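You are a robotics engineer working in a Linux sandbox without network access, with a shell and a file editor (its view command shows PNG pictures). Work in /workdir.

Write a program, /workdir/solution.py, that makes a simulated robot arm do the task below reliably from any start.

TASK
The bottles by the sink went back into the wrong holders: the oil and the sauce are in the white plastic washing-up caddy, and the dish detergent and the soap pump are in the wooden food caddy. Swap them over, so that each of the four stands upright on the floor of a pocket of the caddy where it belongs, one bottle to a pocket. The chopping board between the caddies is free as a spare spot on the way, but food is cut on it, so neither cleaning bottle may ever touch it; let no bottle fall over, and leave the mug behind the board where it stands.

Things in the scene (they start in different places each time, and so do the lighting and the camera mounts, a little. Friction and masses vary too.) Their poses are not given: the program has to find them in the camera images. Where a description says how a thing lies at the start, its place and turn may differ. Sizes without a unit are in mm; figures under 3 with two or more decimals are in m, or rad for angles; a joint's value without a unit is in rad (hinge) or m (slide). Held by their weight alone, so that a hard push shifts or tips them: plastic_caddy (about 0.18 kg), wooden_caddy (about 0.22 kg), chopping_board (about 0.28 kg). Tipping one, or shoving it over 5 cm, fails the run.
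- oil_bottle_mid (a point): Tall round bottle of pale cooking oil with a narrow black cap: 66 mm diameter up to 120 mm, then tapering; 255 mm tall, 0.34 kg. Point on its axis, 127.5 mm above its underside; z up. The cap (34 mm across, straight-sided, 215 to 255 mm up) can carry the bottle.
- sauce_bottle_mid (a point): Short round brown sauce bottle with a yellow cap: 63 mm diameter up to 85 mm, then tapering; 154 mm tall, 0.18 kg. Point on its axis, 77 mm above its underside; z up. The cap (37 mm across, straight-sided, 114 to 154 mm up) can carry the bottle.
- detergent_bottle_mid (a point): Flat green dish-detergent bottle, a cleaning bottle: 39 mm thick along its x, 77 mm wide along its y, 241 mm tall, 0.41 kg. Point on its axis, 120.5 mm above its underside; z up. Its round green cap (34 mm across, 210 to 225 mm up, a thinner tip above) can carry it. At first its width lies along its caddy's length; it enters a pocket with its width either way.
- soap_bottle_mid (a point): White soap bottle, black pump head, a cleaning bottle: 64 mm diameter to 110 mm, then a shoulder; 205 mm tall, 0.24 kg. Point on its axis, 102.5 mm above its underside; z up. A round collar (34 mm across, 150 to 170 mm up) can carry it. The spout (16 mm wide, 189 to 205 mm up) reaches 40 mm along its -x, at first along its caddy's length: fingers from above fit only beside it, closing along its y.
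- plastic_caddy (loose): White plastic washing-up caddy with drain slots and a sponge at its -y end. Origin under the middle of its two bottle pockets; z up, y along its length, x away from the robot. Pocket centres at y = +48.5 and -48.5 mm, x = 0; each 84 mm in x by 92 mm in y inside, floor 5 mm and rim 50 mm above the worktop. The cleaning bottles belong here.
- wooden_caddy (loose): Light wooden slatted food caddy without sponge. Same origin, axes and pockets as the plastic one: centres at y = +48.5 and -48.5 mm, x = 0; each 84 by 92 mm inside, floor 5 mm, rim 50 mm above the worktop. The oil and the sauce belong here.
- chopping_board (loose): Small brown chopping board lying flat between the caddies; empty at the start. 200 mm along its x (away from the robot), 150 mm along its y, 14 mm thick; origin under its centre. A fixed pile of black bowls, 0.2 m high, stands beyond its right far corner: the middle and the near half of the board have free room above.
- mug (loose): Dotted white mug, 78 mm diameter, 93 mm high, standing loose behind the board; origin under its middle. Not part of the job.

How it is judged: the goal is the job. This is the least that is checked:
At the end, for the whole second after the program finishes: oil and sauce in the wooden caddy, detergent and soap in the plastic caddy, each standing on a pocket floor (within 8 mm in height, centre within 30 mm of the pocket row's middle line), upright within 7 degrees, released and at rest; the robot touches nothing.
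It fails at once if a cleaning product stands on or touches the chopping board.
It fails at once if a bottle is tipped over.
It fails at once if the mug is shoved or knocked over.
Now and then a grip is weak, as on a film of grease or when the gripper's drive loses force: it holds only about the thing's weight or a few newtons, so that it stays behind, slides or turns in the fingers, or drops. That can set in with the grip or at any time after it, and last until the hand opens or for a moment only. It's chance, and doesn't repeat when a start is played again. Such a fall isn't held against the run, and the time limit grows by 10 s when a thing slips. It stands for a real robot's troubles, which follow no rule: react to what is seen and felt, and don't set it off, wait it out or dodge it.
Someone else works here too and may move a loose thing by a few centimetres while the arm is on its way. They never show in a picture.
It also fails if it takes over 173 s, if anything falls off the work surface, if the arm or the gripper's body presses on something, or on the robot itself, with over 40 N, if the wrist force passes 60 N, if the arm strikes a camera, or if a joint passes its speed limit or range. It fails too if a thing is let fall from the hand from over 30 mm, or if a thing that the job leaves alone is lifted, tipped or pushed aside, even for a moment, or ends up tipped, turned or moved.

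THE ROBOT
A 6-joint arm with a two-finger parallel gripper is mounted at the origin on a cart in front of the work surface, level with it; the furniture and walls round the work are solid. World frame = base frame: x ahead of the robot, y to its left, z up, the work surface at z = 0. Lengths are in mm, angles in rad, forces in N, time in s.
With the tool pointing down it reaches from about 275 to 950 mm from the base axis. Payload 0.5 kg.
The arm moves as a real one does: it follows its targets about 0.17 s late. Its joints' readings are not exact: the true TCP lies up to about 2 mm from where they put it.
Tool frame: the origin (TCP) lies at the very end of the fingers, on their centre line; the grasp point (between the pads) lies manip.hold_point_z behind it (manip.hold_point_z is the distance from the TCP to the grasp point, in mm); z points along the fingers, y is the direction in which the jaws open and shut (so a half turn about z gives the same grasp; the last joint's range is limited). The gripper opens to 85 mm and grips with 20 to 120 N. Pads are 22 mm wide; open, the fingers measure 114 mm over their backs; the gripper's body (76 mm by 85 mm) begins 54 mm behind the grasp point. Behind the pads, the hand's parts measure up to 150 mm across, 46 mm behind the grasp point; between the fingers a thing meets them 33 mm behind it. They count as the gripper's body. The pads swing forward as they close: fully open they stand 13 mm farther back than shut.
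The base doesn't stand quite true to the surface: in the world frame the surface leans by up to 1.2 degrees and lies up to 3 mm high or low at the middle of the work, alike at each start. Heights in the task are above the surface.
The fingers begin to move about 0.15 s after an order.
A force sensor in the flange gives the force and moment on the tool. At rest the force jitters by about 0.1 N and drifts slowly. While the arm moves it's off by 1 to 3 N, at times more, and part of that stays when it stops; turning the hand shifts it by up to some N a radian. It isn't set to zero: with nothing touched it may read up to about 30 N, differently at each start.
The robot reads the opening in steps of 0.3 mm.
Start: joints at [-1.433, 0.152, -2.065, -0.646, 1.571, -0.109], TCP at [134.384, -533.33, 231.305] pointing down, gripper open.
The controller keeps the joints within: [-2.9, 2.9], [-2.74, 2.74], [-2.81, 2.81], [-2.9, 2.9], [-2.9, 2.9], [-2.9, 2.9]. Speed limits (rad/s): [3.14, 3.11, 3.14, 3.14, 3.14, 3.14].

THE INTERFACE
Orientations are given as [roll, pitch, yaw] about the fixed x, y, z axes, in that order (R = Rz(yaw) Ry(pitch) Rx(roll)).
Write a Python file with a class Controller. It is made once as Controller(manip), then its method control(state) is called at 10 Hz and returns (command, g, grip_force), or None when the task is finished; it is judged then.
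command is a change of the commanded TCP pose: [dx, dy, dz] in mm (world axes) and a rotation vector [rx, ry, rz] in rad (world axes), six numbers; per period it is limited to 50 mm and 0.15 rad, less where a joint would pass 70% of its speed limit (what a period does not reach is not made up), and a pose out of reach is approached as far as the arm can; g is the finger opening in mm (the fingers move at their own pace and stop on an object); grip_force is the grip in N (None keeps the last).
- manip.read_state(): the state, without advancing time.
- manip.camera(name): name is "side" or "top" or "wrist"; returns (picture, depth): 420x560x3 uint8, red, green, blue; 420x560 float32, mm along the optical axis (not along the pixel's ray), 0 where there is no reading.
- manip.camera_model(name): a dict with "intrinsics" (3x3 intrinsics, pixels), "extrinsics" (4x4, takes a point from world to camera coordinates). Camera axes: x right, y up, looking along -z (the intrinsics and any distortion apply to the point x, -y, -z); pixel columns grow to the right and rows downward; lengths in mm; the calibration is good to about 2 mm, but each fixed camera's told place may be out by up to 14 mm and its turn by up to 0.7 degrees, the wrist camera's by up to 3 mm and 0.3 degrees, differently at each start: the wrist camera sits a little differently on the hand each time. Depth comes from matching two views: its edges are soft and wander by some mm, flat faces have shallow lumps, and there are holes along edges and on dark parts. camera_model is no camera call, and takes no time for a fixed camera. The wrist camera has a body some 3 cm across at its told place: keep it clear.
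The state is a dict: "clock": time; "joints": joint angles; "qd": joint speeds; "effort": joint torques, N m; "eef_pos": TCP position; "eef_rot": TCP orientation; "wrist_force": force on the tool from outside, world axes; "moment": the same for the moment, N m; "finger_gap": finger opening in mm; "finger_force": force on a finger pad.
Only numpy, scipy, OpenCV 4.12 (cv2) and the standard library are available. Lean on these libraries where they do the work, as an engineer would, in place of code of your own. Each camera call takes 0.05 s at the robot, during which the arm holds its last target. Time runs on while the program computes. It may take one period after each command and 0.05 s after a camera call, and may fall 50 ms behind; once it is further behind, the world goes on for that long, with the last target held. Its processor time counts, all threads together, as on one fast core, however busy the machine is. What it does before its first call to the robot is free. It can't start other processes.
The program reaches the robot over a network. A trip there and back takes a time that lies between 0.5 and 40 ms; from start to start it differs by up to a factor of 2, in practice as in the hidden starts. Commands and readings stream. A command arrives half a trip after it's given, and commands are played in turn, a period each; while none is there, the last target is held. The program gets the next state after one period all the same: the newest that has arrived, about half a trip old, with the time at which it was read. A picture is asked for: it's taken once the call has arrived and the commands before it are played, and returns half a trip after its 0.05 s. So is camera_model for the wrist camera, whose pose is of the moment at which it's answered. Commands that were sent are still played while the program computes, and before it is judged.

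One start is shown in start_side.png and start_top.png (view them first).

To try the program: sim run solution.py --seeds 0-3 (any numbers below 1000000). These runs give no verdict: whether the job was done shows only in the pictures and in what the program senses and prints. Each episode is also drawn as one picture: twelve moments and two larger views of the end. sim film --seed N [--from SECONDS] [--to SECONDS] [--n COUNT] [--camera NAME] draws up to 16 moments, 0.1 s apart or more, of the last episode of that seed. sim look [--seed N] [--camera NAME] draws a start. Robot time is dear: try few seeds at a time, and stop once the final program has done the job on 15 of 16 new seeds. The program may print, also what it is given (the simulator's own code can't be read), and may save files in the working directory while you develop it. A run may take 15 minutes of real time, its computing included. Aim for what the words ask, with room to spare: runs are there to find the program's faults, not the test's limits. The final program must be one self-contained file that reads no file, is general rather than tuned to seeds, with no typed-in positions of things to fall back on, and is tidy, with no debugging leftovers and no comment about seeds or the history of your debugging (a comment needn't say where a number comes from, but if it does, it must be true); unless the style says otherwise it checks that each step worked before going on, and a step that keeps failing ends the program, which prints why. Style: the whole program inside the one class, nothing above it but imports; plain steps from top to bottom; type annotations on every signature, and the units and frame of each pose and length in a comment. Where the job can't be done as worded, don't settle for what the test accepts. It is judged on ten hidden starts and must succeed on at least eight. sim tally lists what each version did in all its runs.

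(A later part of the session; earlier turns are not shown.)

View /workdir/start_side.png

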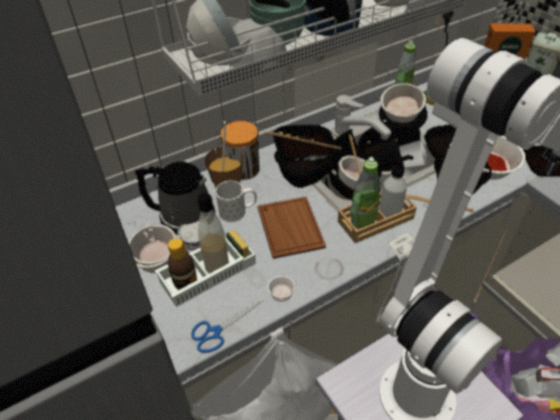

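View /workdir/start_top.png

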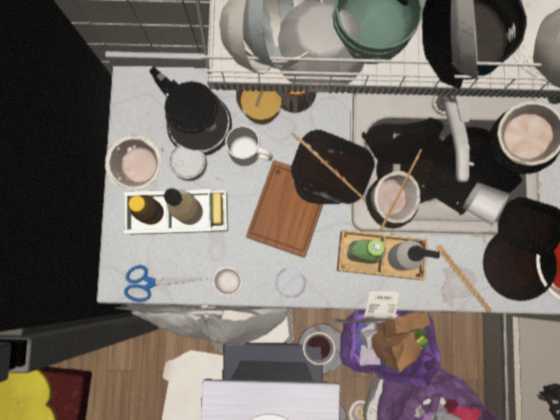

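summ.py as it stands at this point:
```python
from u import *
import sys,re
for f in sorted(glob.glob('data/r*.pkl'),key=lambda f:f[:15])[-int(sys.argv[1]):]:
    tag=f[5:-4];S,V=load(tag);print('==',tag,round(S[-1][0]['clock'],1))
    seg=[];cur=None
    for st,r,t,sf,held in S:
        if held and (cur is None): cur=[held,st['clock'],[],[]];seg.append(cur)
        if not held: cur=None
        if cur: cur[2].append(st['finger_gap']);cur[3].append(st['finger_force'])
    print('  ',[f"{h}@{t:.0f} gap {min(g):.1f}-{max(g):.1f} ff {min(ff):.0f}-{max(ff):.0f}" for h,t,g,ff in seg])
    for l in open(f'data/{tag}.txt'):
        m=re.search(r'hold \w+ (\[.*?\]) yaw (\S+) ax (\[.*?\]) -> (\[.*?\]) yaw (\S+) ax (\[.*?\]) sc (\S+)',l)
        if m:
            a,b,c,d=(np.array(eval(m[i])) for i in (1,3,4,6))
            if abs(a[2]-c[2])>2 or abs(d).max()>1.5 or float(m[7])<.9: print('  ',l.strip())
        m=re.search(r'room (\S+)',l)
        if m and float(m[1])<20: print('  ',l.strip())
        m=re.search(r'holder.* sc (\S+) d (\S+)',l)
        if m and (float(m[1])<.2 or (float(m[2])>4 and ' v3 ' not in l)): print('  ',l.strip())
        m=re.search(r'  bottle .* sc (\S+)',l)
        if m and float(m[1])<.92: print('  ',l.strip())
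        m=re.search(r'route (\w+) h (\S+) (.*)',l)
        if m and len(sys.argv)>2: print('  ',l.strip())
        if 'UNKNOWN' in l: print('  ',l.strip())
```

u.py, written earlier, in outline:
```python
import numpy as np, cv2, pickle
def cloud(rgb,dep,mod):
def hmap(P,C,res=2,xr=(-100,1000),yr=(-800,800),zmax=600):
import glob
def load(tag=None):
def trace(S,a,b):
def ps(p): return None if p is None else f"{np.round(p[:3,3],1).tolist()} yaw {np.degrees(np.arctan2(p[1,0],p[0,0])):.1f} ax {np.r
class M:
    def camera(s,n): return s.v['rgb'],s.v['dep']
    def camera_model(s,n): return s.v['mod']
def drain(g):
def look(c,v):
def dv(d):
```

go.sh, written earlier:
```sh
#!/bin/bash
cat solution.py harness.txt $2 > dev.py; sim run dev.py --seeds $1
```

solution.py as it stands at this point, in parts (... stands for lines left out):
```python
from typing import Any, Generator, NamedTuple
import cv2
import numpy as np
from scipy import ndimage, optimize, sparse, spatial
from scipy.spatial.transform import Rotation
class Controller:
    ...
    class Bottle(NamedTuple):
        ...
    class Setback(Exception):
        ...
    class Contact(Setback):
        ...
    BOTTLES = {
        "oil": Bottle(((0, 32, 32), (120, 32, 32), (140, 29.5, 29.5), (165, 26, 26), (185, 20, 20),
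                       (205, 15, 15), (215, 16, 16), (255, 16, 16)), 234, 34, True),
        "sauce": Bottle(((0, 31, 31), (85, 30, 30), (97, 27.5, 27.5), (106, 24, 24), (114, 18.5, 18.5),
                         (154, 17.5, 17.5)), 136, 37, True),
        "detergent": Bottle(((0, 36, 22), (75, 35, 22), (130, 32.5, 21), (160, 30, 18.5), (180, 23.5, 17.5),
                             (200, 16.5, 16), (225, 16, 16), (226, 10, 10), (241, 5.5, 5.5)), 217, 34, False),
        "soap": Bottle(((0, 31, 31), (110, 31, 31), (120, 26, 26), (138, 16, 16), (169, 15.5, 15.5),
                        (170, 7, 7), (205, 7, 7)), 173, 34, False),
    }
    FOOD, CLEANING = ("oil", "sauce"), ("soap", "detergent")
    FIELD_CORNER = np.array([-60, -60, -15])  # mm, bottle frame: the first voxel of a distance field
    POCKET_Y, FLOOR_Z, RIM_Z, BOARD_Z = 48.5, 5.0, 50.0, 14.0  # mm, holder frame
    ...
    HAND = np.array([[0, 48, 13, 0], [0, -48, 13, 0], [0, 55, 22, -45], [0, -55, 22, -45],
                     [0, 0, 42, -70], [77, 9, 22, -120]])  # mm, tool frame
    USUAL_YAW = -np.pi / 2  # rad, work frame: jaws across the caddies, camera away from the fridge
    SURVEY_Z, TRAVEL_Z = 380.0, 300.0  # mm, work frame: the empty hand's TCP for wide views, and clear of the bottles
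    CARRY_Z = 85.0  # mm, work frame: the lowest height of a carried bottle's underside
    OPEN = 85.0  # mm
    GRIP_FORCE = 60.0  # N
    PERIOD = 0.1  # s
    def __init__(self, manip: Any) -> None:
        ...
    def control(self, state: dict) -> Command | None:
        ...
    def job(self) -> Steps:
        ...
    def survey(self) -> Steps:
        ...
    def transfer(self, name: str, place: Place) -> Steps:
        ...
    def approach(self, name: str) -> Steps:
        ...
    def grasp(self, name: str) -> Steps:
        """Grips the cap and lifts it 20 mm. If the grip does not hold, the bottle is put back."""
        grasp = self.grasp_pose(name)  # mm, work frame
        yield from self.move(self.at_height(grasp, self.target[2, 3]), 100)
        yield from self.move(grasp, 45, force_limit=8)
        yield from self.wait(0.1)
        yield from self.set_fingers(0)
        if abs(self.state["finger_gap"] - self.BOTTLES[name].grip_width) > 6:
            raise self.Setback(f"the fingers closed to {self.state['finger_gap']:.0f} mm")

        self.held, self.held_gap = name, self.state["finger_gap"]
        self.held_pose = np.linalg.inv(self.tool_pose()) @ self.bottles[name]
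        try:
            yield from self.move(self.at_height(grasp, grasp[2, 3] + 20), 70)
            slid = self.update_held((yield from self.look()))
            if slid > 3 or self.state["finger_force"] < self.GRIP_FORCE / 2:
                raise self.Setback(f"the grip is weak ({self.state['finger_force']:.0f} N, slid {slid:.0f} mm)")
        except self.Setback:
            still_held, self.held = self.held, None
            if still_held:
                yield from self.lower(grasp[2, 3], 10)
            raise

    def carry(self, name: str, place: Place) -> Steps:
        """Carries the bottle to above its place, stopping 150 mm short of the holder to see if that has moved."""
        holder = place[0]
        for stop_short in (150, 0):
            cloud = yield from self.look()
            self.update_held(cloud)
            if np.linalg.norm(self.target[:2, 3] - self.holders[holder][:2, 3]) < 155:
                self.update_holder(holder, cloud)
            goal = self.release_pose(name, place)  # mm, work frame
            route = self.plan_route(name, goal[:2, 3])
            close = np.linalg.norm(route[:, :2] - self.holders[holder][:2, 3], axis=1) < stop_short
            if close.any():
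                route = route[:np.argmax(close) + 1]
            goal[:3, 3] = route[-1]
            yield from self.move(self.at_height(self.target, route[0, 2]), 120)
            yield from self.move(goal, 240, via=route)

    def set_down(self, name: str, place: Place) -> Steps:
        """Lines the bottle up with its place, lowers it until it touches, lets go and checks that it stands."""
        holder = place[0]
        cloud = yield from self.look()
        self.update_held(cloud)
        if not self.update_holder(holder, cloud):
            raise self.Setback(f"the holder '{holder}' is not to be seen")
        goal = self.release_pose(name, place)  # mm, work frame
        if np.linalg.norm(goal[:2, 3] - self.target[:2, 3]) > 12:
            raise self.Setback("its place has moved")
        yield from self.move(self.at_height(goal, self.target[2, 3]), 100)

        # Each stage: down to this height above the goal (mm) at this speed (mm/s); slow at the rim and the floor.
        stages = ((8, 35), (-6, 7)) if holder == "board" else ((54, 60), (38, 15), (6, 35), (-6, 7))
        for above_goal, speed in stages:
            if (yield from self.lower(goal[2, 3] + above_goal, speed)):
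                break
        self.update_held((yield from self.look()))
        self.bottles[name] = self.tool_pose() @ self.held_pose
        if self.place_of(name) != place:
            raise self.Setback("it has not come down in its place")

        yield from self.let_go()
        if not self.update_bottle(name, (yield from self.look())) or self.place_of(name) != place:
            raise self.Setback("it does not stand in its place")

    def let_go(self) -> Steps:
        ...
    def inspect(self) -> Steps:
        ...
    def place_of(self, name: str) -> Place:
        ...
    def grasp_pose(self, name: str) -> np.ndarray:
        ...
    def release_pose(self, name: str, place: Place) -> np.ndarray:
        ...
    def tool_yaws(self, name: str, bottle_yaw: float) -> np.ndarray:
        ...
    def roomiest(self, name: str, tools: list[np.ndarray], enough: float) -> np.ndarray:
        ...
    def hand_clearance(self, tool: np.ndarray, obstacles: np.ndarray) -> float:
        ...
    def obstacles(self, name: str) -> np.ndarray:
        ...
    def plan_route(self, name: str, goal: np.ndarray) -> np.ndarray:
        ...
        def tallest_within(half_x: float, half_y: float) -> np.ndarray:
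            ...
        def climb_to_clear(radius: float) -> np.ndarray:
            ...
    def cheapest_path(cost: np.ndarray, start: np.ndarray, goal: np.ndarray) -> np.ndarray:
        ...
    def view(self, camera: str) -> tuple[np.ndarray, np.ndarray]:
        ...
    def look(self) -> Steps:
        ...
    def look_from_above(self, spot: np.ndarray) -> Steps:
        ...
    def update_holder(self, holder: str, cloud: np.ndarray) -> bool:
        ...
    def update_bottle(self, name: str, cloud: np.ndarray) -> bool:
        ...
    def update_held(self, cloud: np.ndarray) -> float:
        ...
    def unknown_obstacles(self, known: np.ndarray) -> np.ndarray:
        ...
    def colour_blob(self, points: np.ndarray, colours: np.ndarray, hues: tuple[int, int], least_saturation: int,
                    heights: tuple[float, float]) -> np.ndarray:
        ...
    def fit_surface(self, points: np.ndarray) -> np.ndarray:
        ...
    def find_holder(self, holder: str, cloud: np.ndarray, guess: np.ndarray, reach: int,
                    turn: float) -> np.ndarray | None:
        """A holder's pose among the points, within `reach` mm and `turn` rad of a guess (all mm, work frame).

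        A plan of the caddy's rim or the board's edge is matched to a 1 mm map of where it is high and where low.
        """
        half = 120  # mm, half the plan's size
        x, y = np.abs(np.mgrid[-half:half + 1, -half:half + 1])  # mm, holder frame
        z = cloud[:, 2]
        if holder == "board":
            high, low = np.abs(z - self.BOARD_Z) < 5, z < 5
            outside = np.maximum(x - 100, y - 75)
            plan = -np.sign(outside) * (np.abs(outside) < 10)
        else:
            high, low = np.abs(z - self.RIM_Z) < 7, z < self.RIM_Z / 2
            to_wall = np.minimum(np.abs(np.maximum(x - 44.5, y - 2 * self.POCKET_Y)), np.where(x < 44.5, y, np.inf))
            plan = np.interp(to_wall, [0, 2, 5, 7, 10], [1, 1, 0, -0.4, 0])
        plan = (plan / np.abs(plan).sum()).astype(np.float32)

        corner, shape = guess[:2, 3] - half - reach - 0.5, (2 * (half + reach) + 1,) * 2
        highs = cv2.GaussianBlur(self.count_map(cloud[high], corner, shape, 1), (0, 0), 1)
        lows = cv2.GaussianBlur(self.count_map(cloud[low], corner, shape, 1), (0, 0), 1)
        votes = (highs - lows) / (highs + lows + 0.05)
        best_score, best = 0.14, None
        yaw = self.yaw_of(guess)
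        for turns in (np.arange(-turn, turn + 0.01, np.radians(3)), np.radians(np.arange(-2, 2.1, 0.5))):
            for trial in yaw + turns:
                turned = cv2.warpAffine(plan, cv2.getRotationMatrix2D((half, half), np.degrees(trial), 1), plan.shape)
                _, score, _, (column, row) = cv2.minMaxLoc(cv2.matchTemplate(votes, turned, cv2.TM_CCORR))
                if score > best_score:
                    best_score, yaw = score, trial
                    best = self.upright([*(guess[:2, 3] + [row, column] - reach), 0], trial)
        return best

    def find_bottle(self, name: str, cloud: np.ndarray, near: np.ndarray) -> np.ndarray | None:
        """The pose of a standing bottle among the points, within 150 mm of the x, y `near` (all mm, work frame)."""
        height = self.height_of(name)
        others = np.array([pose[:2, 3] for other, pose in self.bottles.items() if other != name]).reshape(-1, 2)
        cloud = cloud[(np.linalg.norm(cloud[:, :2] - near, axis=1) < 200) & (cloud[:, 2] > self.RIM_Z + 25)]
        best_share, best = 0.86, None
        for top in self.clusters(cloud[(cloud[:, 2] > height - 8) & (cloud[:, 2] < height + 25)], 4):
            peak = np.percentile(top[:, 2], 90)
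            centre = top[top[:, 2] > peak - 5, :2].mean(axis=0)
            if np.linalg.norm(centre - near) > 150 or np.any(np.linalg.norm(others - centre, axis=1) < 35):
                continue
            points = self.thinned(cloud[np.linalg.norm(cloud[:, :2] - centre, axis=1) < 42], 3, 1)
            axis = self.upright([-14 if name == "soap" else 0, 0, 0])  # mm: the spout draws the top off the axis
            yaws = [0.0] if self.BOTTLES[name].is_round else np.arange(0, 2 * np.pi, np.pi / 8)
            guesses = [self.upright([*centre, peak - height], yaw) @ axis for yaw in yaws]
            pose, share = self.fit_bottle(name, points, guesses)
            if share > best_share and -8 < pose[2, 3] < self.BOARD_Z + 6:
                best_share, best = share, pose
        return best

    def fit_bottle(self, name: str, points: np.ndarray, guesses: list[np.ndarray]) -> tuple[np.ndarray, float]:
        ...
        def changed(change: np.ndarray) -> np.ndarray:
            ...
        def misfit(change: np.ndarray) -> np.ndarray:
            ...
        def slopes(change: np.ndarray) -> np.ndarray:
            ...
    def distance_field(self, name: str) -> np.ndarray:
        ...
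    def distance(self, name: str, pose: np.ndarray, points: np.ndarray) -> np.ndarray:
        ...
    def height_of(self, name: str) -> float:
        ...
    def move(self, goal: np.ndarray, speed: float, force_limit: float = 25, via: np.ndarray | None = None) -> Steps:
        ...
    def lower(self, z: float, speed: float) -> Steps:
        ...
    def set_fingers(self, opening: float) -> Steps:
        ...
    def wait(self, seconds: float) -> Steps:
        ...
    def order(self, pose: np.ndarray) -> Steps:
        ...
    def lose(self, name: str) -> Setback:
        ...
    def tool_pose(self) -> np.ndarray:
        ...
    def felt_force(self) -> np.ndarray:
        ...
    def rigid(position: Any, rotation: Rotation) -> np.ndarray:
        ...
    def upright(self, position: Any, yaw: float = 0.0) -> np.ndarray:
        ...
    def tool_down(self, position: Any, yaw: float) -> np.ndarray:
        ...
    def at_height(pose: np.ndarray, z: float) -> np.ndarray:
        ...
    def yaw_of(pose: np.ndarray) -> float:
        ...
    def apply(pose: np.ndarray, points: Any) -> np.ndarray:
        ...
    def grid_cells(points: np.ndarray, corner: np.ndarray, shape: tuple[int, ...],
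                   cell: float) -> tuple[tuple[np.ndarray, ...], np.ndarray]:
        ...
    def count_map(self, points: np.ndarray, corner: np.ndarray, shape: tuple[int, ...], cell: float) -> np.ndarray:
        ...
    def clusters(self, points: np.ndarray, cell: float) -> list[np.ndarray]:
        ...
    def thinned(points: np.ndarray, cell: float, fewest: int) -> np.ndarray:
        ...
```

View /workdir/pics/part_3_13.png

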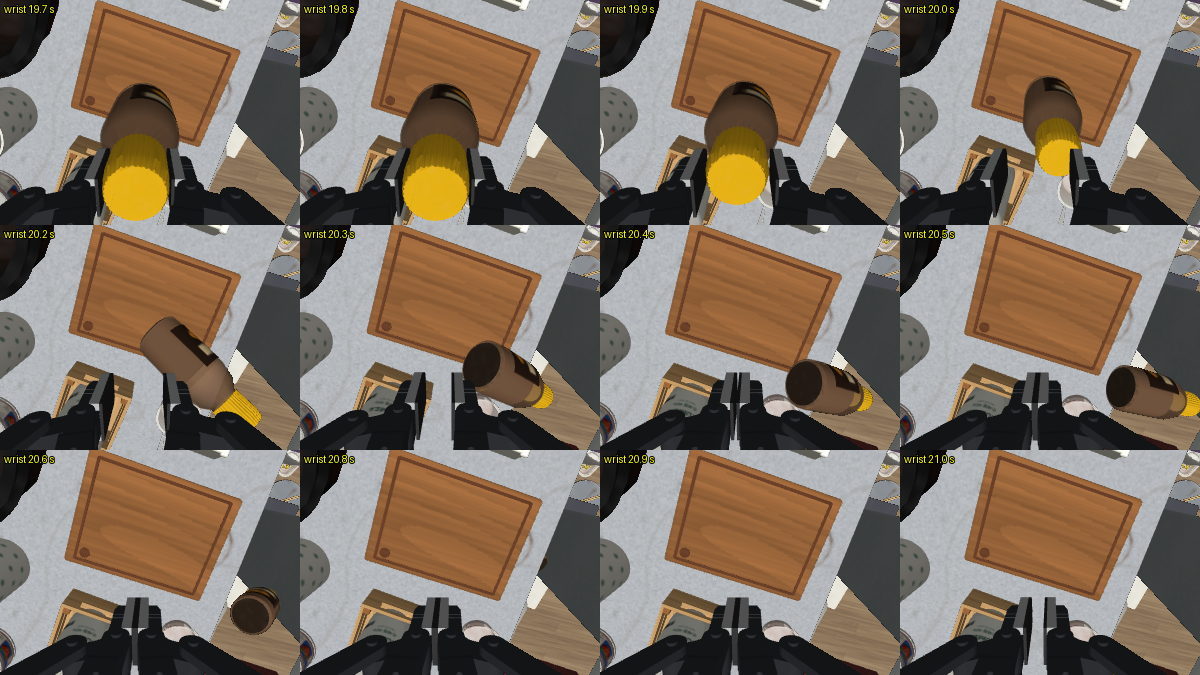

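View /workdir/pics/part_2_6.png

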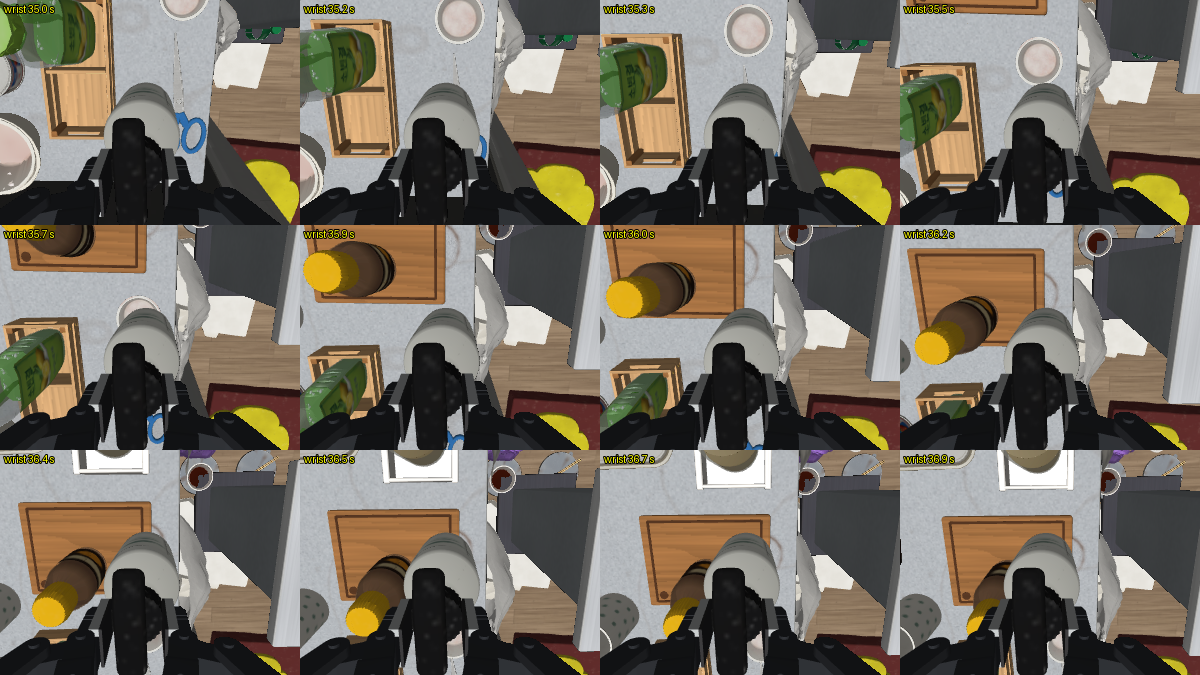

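```bash
cd /workdir; python3 - <<'E'
s=open('solution.py').read()
i=s.index('    def carry(');j=s.index('    def set_down(')
s=s[:i]+'''    def carry(self, name: str, place: Place) -> Steps:
        """Carries the bottle to above its place. It stops 150 mm short of a caddy to see whether that has moved."""
        holder = place[0]
        self.update_held((yield from self.look()))
        if holder != "board":
            yield from self.follow_route(name, place, 150)
            cloud = yield from self.look()
            self.update_held(cloud)
            self.update_holder(holder, cloud)
        yield from self.follow_route(name, place, 0)

    def follow_route(self, name: str, place: Place, stop_short: float) -> Steps:
        """Lifts the bottle and takes it towards its place, until it is `stop_short` mm from the holder's middle."""
        goal = self.release_pose(name, place)  # mm, work frame
        route = self.plan_route(name, goal[:2, 3])
        close = np.linalg.norm(route[:, :2] - self.holders[place[0]][:2, 3], axis=1) < stop_short
        if close.any():
            route = route[:np.argmax(close) + 1]
        goal[:3, 3] = route[-1]
        yield from self.move(self.at_height(self.target, route[0, 2]), 120)
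        yield from self.move(goal, 240, via=route)

'''+s[j:]
a='self.state["finger_force"] < self.GRIP_FORCE / 2';assert a in s
s=s.replace(a,'self.state["finger_force"] < 0.85 * self.GRIP_FORCE')
open('solution.py','w').write(s)
E
rm pics/look_*; for s in $(seq 20 49); do p=$(sim look --seed $s --camera top | awk '{print $2}'); mv $p pics/L$s.png; done; python3 -c "
import cv2,numpy as np
im=[]
for i in range(20,50):
    a=cv2.imread(f'pics/L{i}.png')[150:310,90:470].copy();cv2.putText(a,str(i),(2,155),0,.7,(0,0,255),2);im.append(a)
cv2.imwrite('pics/m.png',np.vstack([np.hstack(im[k:k+5]) for k in range(0,30,5)]))
"
```

View /workdir/pics/m.png

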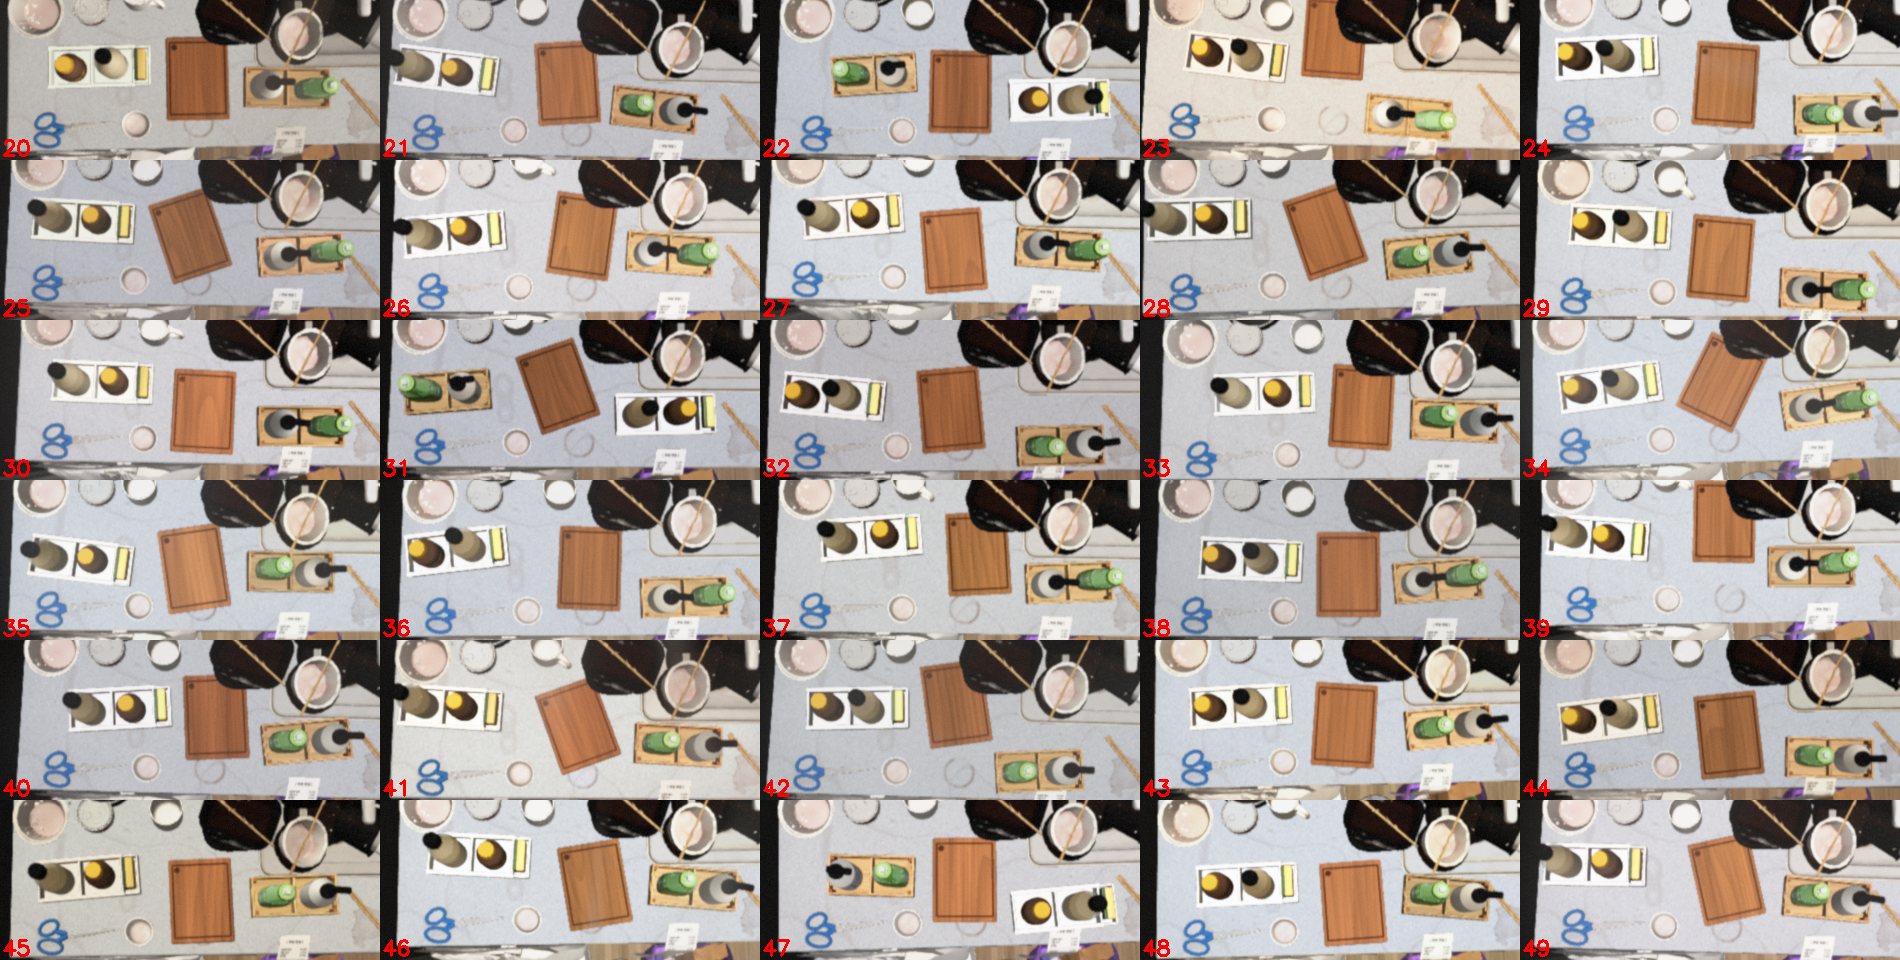

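```bash
cd /workdir; rm -f data/r2186* data/r2190*.pkl; ./go.sh 23,34,39,47 ; python3 summ.py 4; for f in $(ls data/r*.txt | tail -4); do echo $f; grep "v3   holder\|let_go\|TRANS" $f | cut -c1-110; grep "room" $f | awk '{print $NF}' | sort -n | head -1; done
```

```text
seed 23: ran (105.17 s, 3.52 s of it while the program computed)
  peaks (forces smoothed over 0.04 s; joint_speed as a share of its limit): {'wrist_N': 14.11, 'joint_speed': 0.3}
  printed:
    LOG /workdir/data/r219695971577
    15.4 MOVED board 24
    Done: all four bottles were seen standing in their own caddies.
seed 34: ran (101.49 s, 3.65 s of it while the program computed)
  peaks (forces smoothed over 0.04 s; joint_speed as a share of its limit): {'wrist_N': 13.09, 'joint_speed': 0.29}
  printed:
    LOG /workdir/data/r219695972691
    Done: all four bottles were seen standing in their own caddies.
seed 39: ran (104.52 s, 3.88 s of it while the program computed)
  peaks (forces smoothed over 0.04 s; joint_speed as a share of its limit): {'wrist_N': 11.89, 'joint_speed': 0.23}
  printed:
    LOG /workdir/data/r219695984844
    Done: all four bottles were seen standing in their own caddies.
seed 47: ran (96.84 s, 4.14 s of it while the program computed)
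  peaks (forces smoothed over 0.04 s; joint_speed as a share of its limit): {'wrist_N': 12.96, 'joint_speed': 0.37}
  printed:
    LOG /workdir/data/r219696074315
    Done: all four bottles were seen standing in their own caddies.
seed 23 drawn, picture: /workdir/pics/film_38_23.png
seed 34 drawn, picture: /workdir/pics/film_38_34.png
seed 39 drawn, picture: /workdir/pics/film_38_39.png
seed 47 drawn, picture: /workdir/pics/film_38_47.png
4 run
== r219695971577 103.6
   ['oil@11 gap 33.0-33.0 ff 60-61', 'soap@30 gap 30.6-30.6 ff 59-61', 'sauce@48 gap 35.8-35.8 ff 60-62', 'detergent@66 gap 31.5-31.5 ff 59-61', 'oil@86 gap 33.0-33.0 ff 60-61']
   15.4 v9   holder board [579.4, -34.2, 0.0] yaw -3.5 ax [0.0, -0.0] sc 0.36 d 24.1
   34.3 v17   holder plastic None sc 0.09 d -1.0
   91.1 v47   holder wooden [391.8, -213.5, 0.0] yaw -4.0 ax [0.0, -0.0] sc 0.18 d 1.4
   93.3 v49   holder wooden [393.8, -212.5, 0.0] yaw -5.0 ax [0.0, -0.0] sc 0.18 d 2.2
== r219695972691 99.8
   ['oil@12 gap 33.3-33.3 ff 60-62', 'soap@28 gap 30.9-30.9 ff 59-61', 'sauce@46 gap 35.8-35.8 ff 59-60', 'detergent@64 gap 31.8-31.8 ff 60-61', 'oil@84 gap 33.3-33.3 ff 60-61']
   32.1 v17   holder plastic None sc 0.12 d -1.0
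   69.6 v37   holder plastic [506.8, 247.5, 0.0] yaw 5.5 ax [0.0, 0.0] sc 0.32 d 5.1
   71.7 v39   holder plastic [501.8, 246.5, 0.0] yaw 5.5 ax [0.0, 0.0] sc 0.39 d 5.1
== r219695984844 102.8
   ['sauce@12 gap 35.8-35.8 ff 59-61', 'soap@29 gap 30.6-30.9 ff 59-61', 'oil@47 gap 33.3-33.3 ff 60-61', 'detergent@65 gap 31.8-31.8 ff 60-61', 'sauce@86 gap 35.8-35.8 ff 60-61']
   13.3 v7     tool [527.1, -4.8, 132.2] yaw -75.0 ax [0.3, 0.3] room 18
   13.3 v8   UNKNOWN 1 [53. 10. 90.]
   16.0 v9     tool [525.7, -7.0, 132.6] yaw -75.0 ax [0.5, 0.3] room 16
   29.9 v16   UNKNOWN 2 [54.  3. 87.]
   33.1 v17   hold soap [1.5, 2.4, 155.7] yaw 1.8 ax [-0.0, -0.6] -> [1.1, 5.1, 158.6] yaw -0.4 ax [-0.2, -1.7] sc 0.99 gap 30.6
   33.1 v17   holder plastic None sc 0.05 d -1.0
   34.8 v19   hold soap [1.1, 5.1, 158.6] yaw -0.4 ax [-0.2, -1.7] -> [2.4, 5.4, 158.4] yaw -1.4 ax [-0.7, -1.6] sc 0.99 gap 30.6
   39.7 v20   hold soap [2.4, 5.4, 158.4] yaw -1.4 ax [-0.7, -1.6] -> [3.6, 7.3, 158.9] yaw -1.0 ax [-0.9, -2.3] sc 0.98 gap 30.6
   48.0 v26   UNKNOWN 3 [527. 210. 150.]
   51.9 v28   UNKNOWN 2 [292. 109. 125.]
   66.5 v36   UNKNOWN 2 [312. 124. 213.]
   81.7 v42     tool [525.7, -5.4, 131.0] yaw -75.0 ax [-0.0, -0.0] room 16
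   83.7 v43     tool [526.0, -7.2, 130.3] yaw -75.0 ax [-0.0, -0.0] room 15
   83.7 v43     tool [526.0, -7.2, 130.3] yaw -75.0 ax [-0.0, -0.0] room 15
   89.6 v47   holder wooden None sc 0.11 d -1.0
   102.8 v53   bottle soap [522.0, 244.1, 4.2] yaw -86.3 ax [0.1, -1.1] sc 0.91
== r219696074315 95.2
   ['oil@12 gap 33.3-33.3 ff 60-61', 'soap@28 gap 31.2-31.2 ff 59-61', 'sauce@46 gap 36.1-36.1 ff 56-57', 'detergent@64 gap 32.1-32.1 ff 60-62', 'oil@81 gap 33.3-33.3 ff 60-61']
   47.5 v26   UNKNOWN 2 [ 415. -341.   90.]
   50.3 v27   holder wooden None sc 0.08 d -1.0
   65.6 v36   UNKNOWN 1 [ 418. -310.  186.]
   68.4 v38   UNKNOWN 1 [ 418. -322.  170.]
   82.2 v46   UNKNOWN 1 [ 403. -341.   90.]
   83.9 v47   holder wooden None sc 0.03 d -1.0
   83.9 v48   UNKNOWN 2 [ 405. -321.  137.]
   85.4 v49   holder wooden [490.7, 191.8, 0.0] yaw -3.0 ax [0.0, -0.0] sc 0.18 d 1.0
   95.2 v53   bottle soap [405.7, -280.2, 8.4] yaw -89.7 ax [0.0, -0.6] sc 0.91
data/r219695971577.txt
   6.2 v3   holder wooden [394.8, -212.5, 0.0] yaw -4.5 ax [0.0, -0.0] sc 0.33 d 45.5
   6.2 v3   holder board [555.4, -32.2, 0.0] yaw -2.5 ax [0.0, -0.0] sc 0.39 d 103.6
   6.2 v3   holder plastic [524.1, 214.1, 0.0] yaw -6.0 ax [0.0, -0.0] sc 0.53 d 31.8
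   6.2 v3 TRANSFER ('oil', ('board', 0))
  23.0 v10   let_go tcp [541.8, -12.3, 230.0] yaw -60.0 ax [0.3, -0.0] bottle [542.6, -13.5, 14.0] yaw 30.7 ax
  24.8 v11 TRANSFER ('soap', ('plastic', -1))
  40.6 v20   let_go tcp [519.7, 164.4, 160.3] yaw -95.0 ax [0.4, 0.5] bottle [518.4, 164.1, 4.8] yaw -95.5 ax 
  42.7 v21 TRANSFER ('sauce', ('wooden', 1))
  58.7 v30   let_go tcp [398.1, -165.7, 123.4] yaw -135.0 ax [0.5, -0.6] bottle [398.6, -166.3, 5.2] yaw -49.1
  61.0 v31 TRANSFER ('detergent', ('plastic', 1))
  78.4 v40   let_go tcp [529.3, 263.4, 204.3] yaw -95.5 ax [-0.2, -0.2] bottle [528.4, 262.5, 5.1] yaw 84.9 ax
  80.3 v41 TRANSFER ('oil', ('wooden', -1))
  98.1 v50   let_go tcp [391.2, -261.3, 222.1] yaw -90.0 ax [0.1, -0.1] bottle [391.6, -262.2, 6.0] yaw -26.6 
28
data/r219695972691.txt
   6.5 v3   holder wooden [450.9, -271.9, 0.0] yaw 6.5 ax [0.0, 0.0] sc 0.30 d 50.1
   6.5 v3   holder board [513.8, -32.2, 0.0] yaw -28.0 ax [0.0, -0.0] sc 0.66 d 43.0
   6.5 v3   holder plastic [503.8, 246.5, 0.0] yaw 5.5 ax [0.0, 0.0] sc 0.53 d 30.1
   6.5 v3 TRANSFER ('oil', ('board', 0))
  20.0 v10   let_go tcp [503.4, -6.7, 231.7] yaw -90.0 ax [0.1, -0.1] bottle [505.2, -6.7, 15.5] yaw 5.8 ax [-
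  21.8 v11 TRANSFER ('soap', ('plastic', -1))
  38.4 v20   let_go tcp [507.1, 196.0, 161.0] yaw -83.0 ax [0.8, 1.0] bottle [508.4, 196.2, 5.9] yaw -81.8 ax 
  40.5 v21 TRANSFER ('sauce', ('wooden', 1))
  56.8 v30   let_go tcp [446.3, -225.9, 124.2] yaw -120.0 ax [0.6, 0.0] bottle [447.1, -226.9, 5.9] yaw -37.0 
  59.2 v31 TRANSFER ('detergent', ('plastic', 1))
  76.3 v40   let_go tcp [496.8, 294.5, 205.1] yaw -84.5 ax [-0.0, 0.1] bottle [497.9, 295.0, 5.9] yaw 97.8 ax 
  78.3 v41 TRANSFER ('oil', ('wooden', -1))
  94.1 v50   let_go tcp [456.1, -322.6, 223.4] yaw -90.0 ax [-0.2, -0.0] bottle [456.2, -322.4, 6.7] yaw 2.7 a
inf
data/r219695984844.txt
   6.4 v3   holder wooden [451.9, -227.9, 0.0] yaw -0.5 ax [0.0, -0.0] sc 0.34 d 39.3
   6.4 v3   holder board [565.3, -26.5, 0.0] yaw -2.0 ax [0.0, -0.0] sc 0.59 d 74.7
   6.4 v3   holder plastic [526.7, 289.9, 0.0] yaw -5.0 ax [0.0, -0.0] sc 0.48 d 56.0
   6.4 v3 TRANSFER ('sauce', ('board', 0))
  20.7 v10   let_go tcp [526.1, -7.8, 131.5] yaw -75.0 ax [0.5, 0.3] bottle [524.9, -8.5, 13.3] yaw 12.5 ax [0
  22.9 v11 TRANSFER ('soap', ('plastic', -1))
  39.7 v20   let_go tcp [522.7, 239.8, 162.7] yaw -93.5 ax [1.6, 0.6] bottle [520.6, 238.6, 3.5] yaw -92.5 ax 
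  41.8 v21 TRANSFER ('oil', ('wooden', 1))
  58.4 v30   let_go tcp [454.2, -182.1, 220.7] yaw -90.0 ax [-0.2, -0.2] bottle [453.7, -182.3, 4.3] yaw 7.7 a
  60.2 v31 TRANSFER ('detergent', ('plastic', 1))
  77.7 v40   let_go tcp [531.5, 339.1, 203.6] yaw -94.5 ax [-0.4, 0.0] bottle [530.1, 338.3, 3.5] yaw 86.0 ax 
  79.6 v41 TRANSFER ('sauce', ('wooden', -1))
  96.7 v50   let_go tcp [450.9, -278.4, 123.5] yaw -90.0 ax [0.6, 0.1] bottle [450.3, -278.3, 5.0] yaw -9.3 ax
15
data/r219696074315.txt
   5.9 v3   holder plastic [402.2, -232.9, 0.0] yaw 3.0 ax [0.0, 0.0] sc 0.55 d 63.3
   5.9 v3   holder board [478.5, -24.5, 0.0] yaw -1.5 ax [0.0, -0.0] sc 0.83 d 29.6
   5.9 v3   holder wooden [491.7, 193.8, 0.0] yaw -4.0 ax [0.0, -0.0] sc 0.34 d 61.0
   5.9 v3 TRANSFER ('oil', ('board', 0))
  20.2 v10   let_go tcp [498.9, -6.8, 233.4] yaw -90.0 ax [-0.1, 0.4] bottle [499.6, -7.6, 17.3] yaw -5.9 ax [
  22.0 v11 TRANSFER ('soap', ('plastic', -1))
  39.0 v20   let_go tcp [404.2, -284.2, 163.8] yaw -85.5 ax [1.1, 0.3] bottle [405.0, -284.2, 8.8] yaw -85.5 a
  41.1 v21 TRANSFER ('sauce', ('wooden', 1))
  56.9 v30   let_go tcp [494.8, 239.5, 125.3] yaw -135.0 ax [1.1, -0.3] bottle [494.9, 238.8, 7.1] yaw -46.7 a
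  59.1 v31 TRANSFER ('detergent', ('plastic', 1))
  74.0 v40   let_go tcp [399.3, -185.3, 207.5] yaw -87.0 ax [0.1, -0.0] bottle [399.7, -186.2, 8.7] yaw 93.2 a
  76.0 v41 TRANSFER ('oil', ('wooden', -1))
  89.8 v50   let_go tcp [488.5, 142.9, 222.6] yaw -90.0 ax [0.2, 0.2] bottle [488.9, 142.2, 7.0] yaw -8.1 ax [
28
```

```bash
cd /workdir; cat > an5.py <<'E'
from u import *
import re,types
src=open('solution.py').read().replace("best_score, best = 0.14, None","best_score, best = 0.0, None").replace("        return best\n\n    def find_bottle","        self.sc=best_score\n        return best\n\n    def find_bottle")
ns={};exec(src,ns);c=ns['Controller'](M());rows=[]
rng=np.random.default_rng(0)
for f in sorted(glob.glob('data/r219*.pkl')):
    S,V=load(f[5:-4]);c.surface=S[-1][3];T=open(f[:-4]+'.txt').read()
    truth={m[1]:c.upright(eval(m[2]),np.radians(float(m[3]))) for m in re.finditer(r'v3   holder (\w+) (\[.*?\]) yaw (\S+)',T)}
    for m in re.finditer(r' v(\d+)   holder (plastic|wooden)',T):
        v=V[int(m[1])]
        if not v['held']: continue
        cl=look(c,v);g=truth[m[2]].copy();g[:2,3]+=rng.uniform(-25,25,2)
        p=c.find_holder(m[2],cl,g,50,np.radians(15))
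        if p is not None: rows.append((c.sc,np.linalg.norm(p[:2,3]-truth[m[2]][:2,3]),np.linalg.norm(c.target[:2,3]-truth[m[2]][:2,3])))
rows=np.array(sorted(rows));print(len(rows));print(rows[:32].round(2).tolist());print(rows[32:,1].max())
S,V=load('r219695971577');c.surface=S[-1][3]
for i in (2,9,11):
    cl=look(c,V[i]);print(i,c.target[:3,3].round(),ps(c.find_holder('board',cl,c.upright([460,-10,0]),160,.63)),c.sc)
sheet(V,[2,9,11])
S,V=load('r219695984844');trace(S,30,33.2)
E
python3 an5.py; grep -h "v3   bottle" data/*.txt | awk '{print $4,$NF}' | sort -k2 -n | head -5; grep "route soap" data/r219695984844.txt
```

View /workdir/pics/a.png

```text
57
[[0.03, 5.51, 148.13], [0.05, 18.83, 151.36], [0.08, 1.22, 153.22], [0.09, 30.12, 147.31], [0.09, 8.86, 149.43], [0.11, 4.14, 146.48], [0.12, 1.9, 127.36], [0.12, 4.13, 151.06], [0.15, 0.94, 26.38], [0.17, 3.14, 51.37], [0.17, 2.09, 134.08], [0.17, 3.19, 171.75], [0.18, 0.53, 26.95], [0.18, 2.43, 50.44], [0.18, 3.6, 146.47], [0.18, 1.22, 49.77], [0.2, 3.04, 25.97], [0.2, 2.01, 145.56], [0.21, 1.67, 183.65], [0.21, 2.9, 50.12], [0.23, 3.02, 146.22], [0.24, 3.03, 47.1], [0.24, 0.97, 145.81], [0.24, 3.68, 47.75], [0.24, 4.31, 51.83], [0.25, 2.05, 148.62], [0.25, 1.59, 50.19], [0.26, 3.11, 52.07], [0.26, 1.5, 148.02], [0.26, 2.76, 146.3], [0.26, 3.18, 51.45], [0.26, 2.6, 50.82]]
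5.450878845786781
2 [450. -36. 373.] [582.0, -33.0, 0.0] yaw -3.1 ax [0.0, -0.0] 0.599564790725708
9 [536. -11. 417.] [580.0, -34.0, 0.0] yaw -3.6 ax [0.0, -0.0] 0.35446465015411377
11 [542. -13. 299.] [579.0, -35.0, 0.0] yaw -2.6 ax [0.0, -0.0] 0.3497224450111389
30.23 pos [ 451.2 -181.1  185.3] tz 200.0 F [-9.1  9.3 -5.8] M [ 0.05  0.   -0.11] gap 30.6 ff 59.5 soap
30.32 pos [ 450.9 -180.9  186. ] tz 210.3 F [-9.8  9.6 -6.1] M [ 0.06 -0.   -0.09] gap 30.6 ff 59.5 soap
30.43 pos [ 450.7 -180.8  190.8] tz 220.6 F [-8.8  9.1 -6.5] M [ 0.06  0.01 -0.09] gap 30.6 ff 59.5 soap
30.52 pos [ 451.3 -181.1  200.4] tz 230.8 F [-8.8  8.8 -6.1] M [ 0.06  0.   -0.09] gap 30.6 ff 59.5 soap
30.62 pos [ 451.9 -181.4  211.4] tz 241.1 F [-9.4  8.6 -6.8] M [ 0.05 -0.   -0.09] gap 30.6 ff 59.5 soap
30.73 pos [ 452.  -181.5  221.8] tz 246.3 F [-9.2  8.9 -6.2] M [ 0.06  0.   -0.09] gap 30.6 ff 59.5 soap
30.82 pos [ 452.  -181.5  232. ] tz 246.3 F [-8.2  9.9 -6.6] M [ 0.06  0.01 -0.09] gap 30.6 ff 59.5 soap
30.93 pos [ 452.3 -181.6  241.4] tz 246.3 F [-8.4 10.  -5.3] M [ 0.06 -0.   -0.09] gap 30.6 ff 59.5 soap
31.02 pos [ 452.3 -181.6  246.5] tz 246.4 F [-9.   9.5 -5.5] M [-0.01  0.02 -0.1 ] gap 30.6 ff 59.5 soap
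31.12 pos [ 453.  -177.   247.9] tz 246.6 F [-8.8  9.3 -7.3] M [-0.03  0.04 -0.09] gap 30.6 ff 59.5 soap
31.23 pos [ 452.6 -166.6  249.4] tz 246.7 F [-7.3  8.6 -6. ] M [-0.02 -0.12 -0.09] gap 30.6 ff 59.5 soap
31.32 pos [ 443.4 -150.8  248.3] tz 246.8 F [-8.4 10.  -6.2] M [ 0.04 -0.07 -0.1 ] gap 30.6 ff 59.5 soap
31.43 pos [ 429.6 -133.7  248.3] tz 246.8 F [-9.2 10.4 -7.1] M [ 0.05  0.01 -0.1 ] gap 30.6 ff 59.5 soap
31.52 pos [ 417.9 -114.9  249.2] tz 246.8 F [-8.9  8.9 -5.6] M [ 0.    0.1  -0.09] gap 30.6 ff 59.5 soap
31.62 pos [412.5 -93.4 249.7] tz 246.8 F [-8.6 10.2 -5.7] M [ 0.05  0.06 -0.1 ] gap 30.6 ff 59.5 soap
31.73 pos [411.1 -70.9 249.6] tz 246.8 F [-9.5  9.4 -5.3] M [ 0.05  0.02 -0.1 ] gap 30.6 ff 59.5 soap
31.82 pos [410.8 -47.8 249.4] tz 246.8 F [-8.2  9.  -6. ] M [ 0.06  0.01 -0.1 ] gap 30.6 ff 59.5 soap
31.93 pos [410.9 -24.6 249.3] tz 246.7 F [-9.   8.9 -6.6] M [ 0.06  0.02 -0.1 ] gap 30.6 ff 59.5 soap
32.02 pos [411.5  -1.4 249.3] tz 246.6 F [-8.   9.3 -5.5] M [ 0.06  0.01 -0.1 ] gap 30.6 ff 59.5 soap
32.12 pos [412.2  21.5 248.1] tz 246.5 F [-9.6  9.5 -7. ] M [ 0.07  0.11 -0.11] gap 30.6 ff 59.5 soap
32.23 pos [418.5  43.1 248.1] tz 246.3 F [-10.6  10.   -5.8] M [ 0.07  0.06 -0.11] gap 30.6 ff 59.5 soap
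32.33 pos [429.3  63.  248.3] tz 246.1 F [-9.5  9.3 -7.1] M [ 0.09  0.05 -0.11] gap 30.6 ff 59.5 soap
32.42 pos [443.4  80.9 248.3] tz 246.0 F [-9.7  8.3 -5.7] M [ 0.07  0.03 -0.12] gap 30.6 ff 59.5 soap
32.52 pos [459.1  97.7 248.1] tz 245.9 F [-10.4   9.7  -6.1] M [ 0.07  0.01 -0.12] gap 30.6 ff 59.5 soap
32.62 pos [474.5 113.2 247.8] tz 245.9 F [-8.9  9.  -5.7] M [ 0.1  -0.04 -0.12] gap 30.6 ff 59.5 soap
32.73 pos [486.8 125.6 247.4] tz 245.9 F [-9.6 10.2 -5. ] M [ 0.11 -0.03 -0.13] gap 30.6 ff 59.5 soap
32.83 pos [495.8 134.3 247.3] tz 245.9 F [-8.5 10.5 -5.3] M [ 0.12 -0.05 -0.11] gap 30.6 ff 59.5 soap
32.92 pos [501.1 139.  247. ] tz 245.9 F [-8.7  9.7 -5.9] M [ 0.1  -0.05 -0.12] gap 30.6 ff 59.5 soap
33.02 pos [502.7 140.3 246.8] tz 245.9 F [-9.4  9.3 -5.6] M [ 0.05 -0.   -0.12] gap 30.6 ff 59.5 soap
33.12 pos [503.2 140.7 246.9] tz 248.7 F [-9.2  9.5 -5.6] M [ 0.06  0.01 -0.12] gap 30.6 ff 59.5 soap
soap 0.93
soap 0.95
soap 0.96
soap 0.96
soap 0.96
  29.9 v16   route soap h 85 [[449, -181, 85], [432, -138, 85], [407, -98, 85], [407, -58, 85], [407, -18, 85], [411, 22, 85], [426, 62, 85], [462, 102, 85], [502, 142, 85], [522, 182, 85], [522, 222, 85]]
  33.1 v18   route soap h 85 [[502, 142, 85], [524, 184, 85], [524, 224, 85]]
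```

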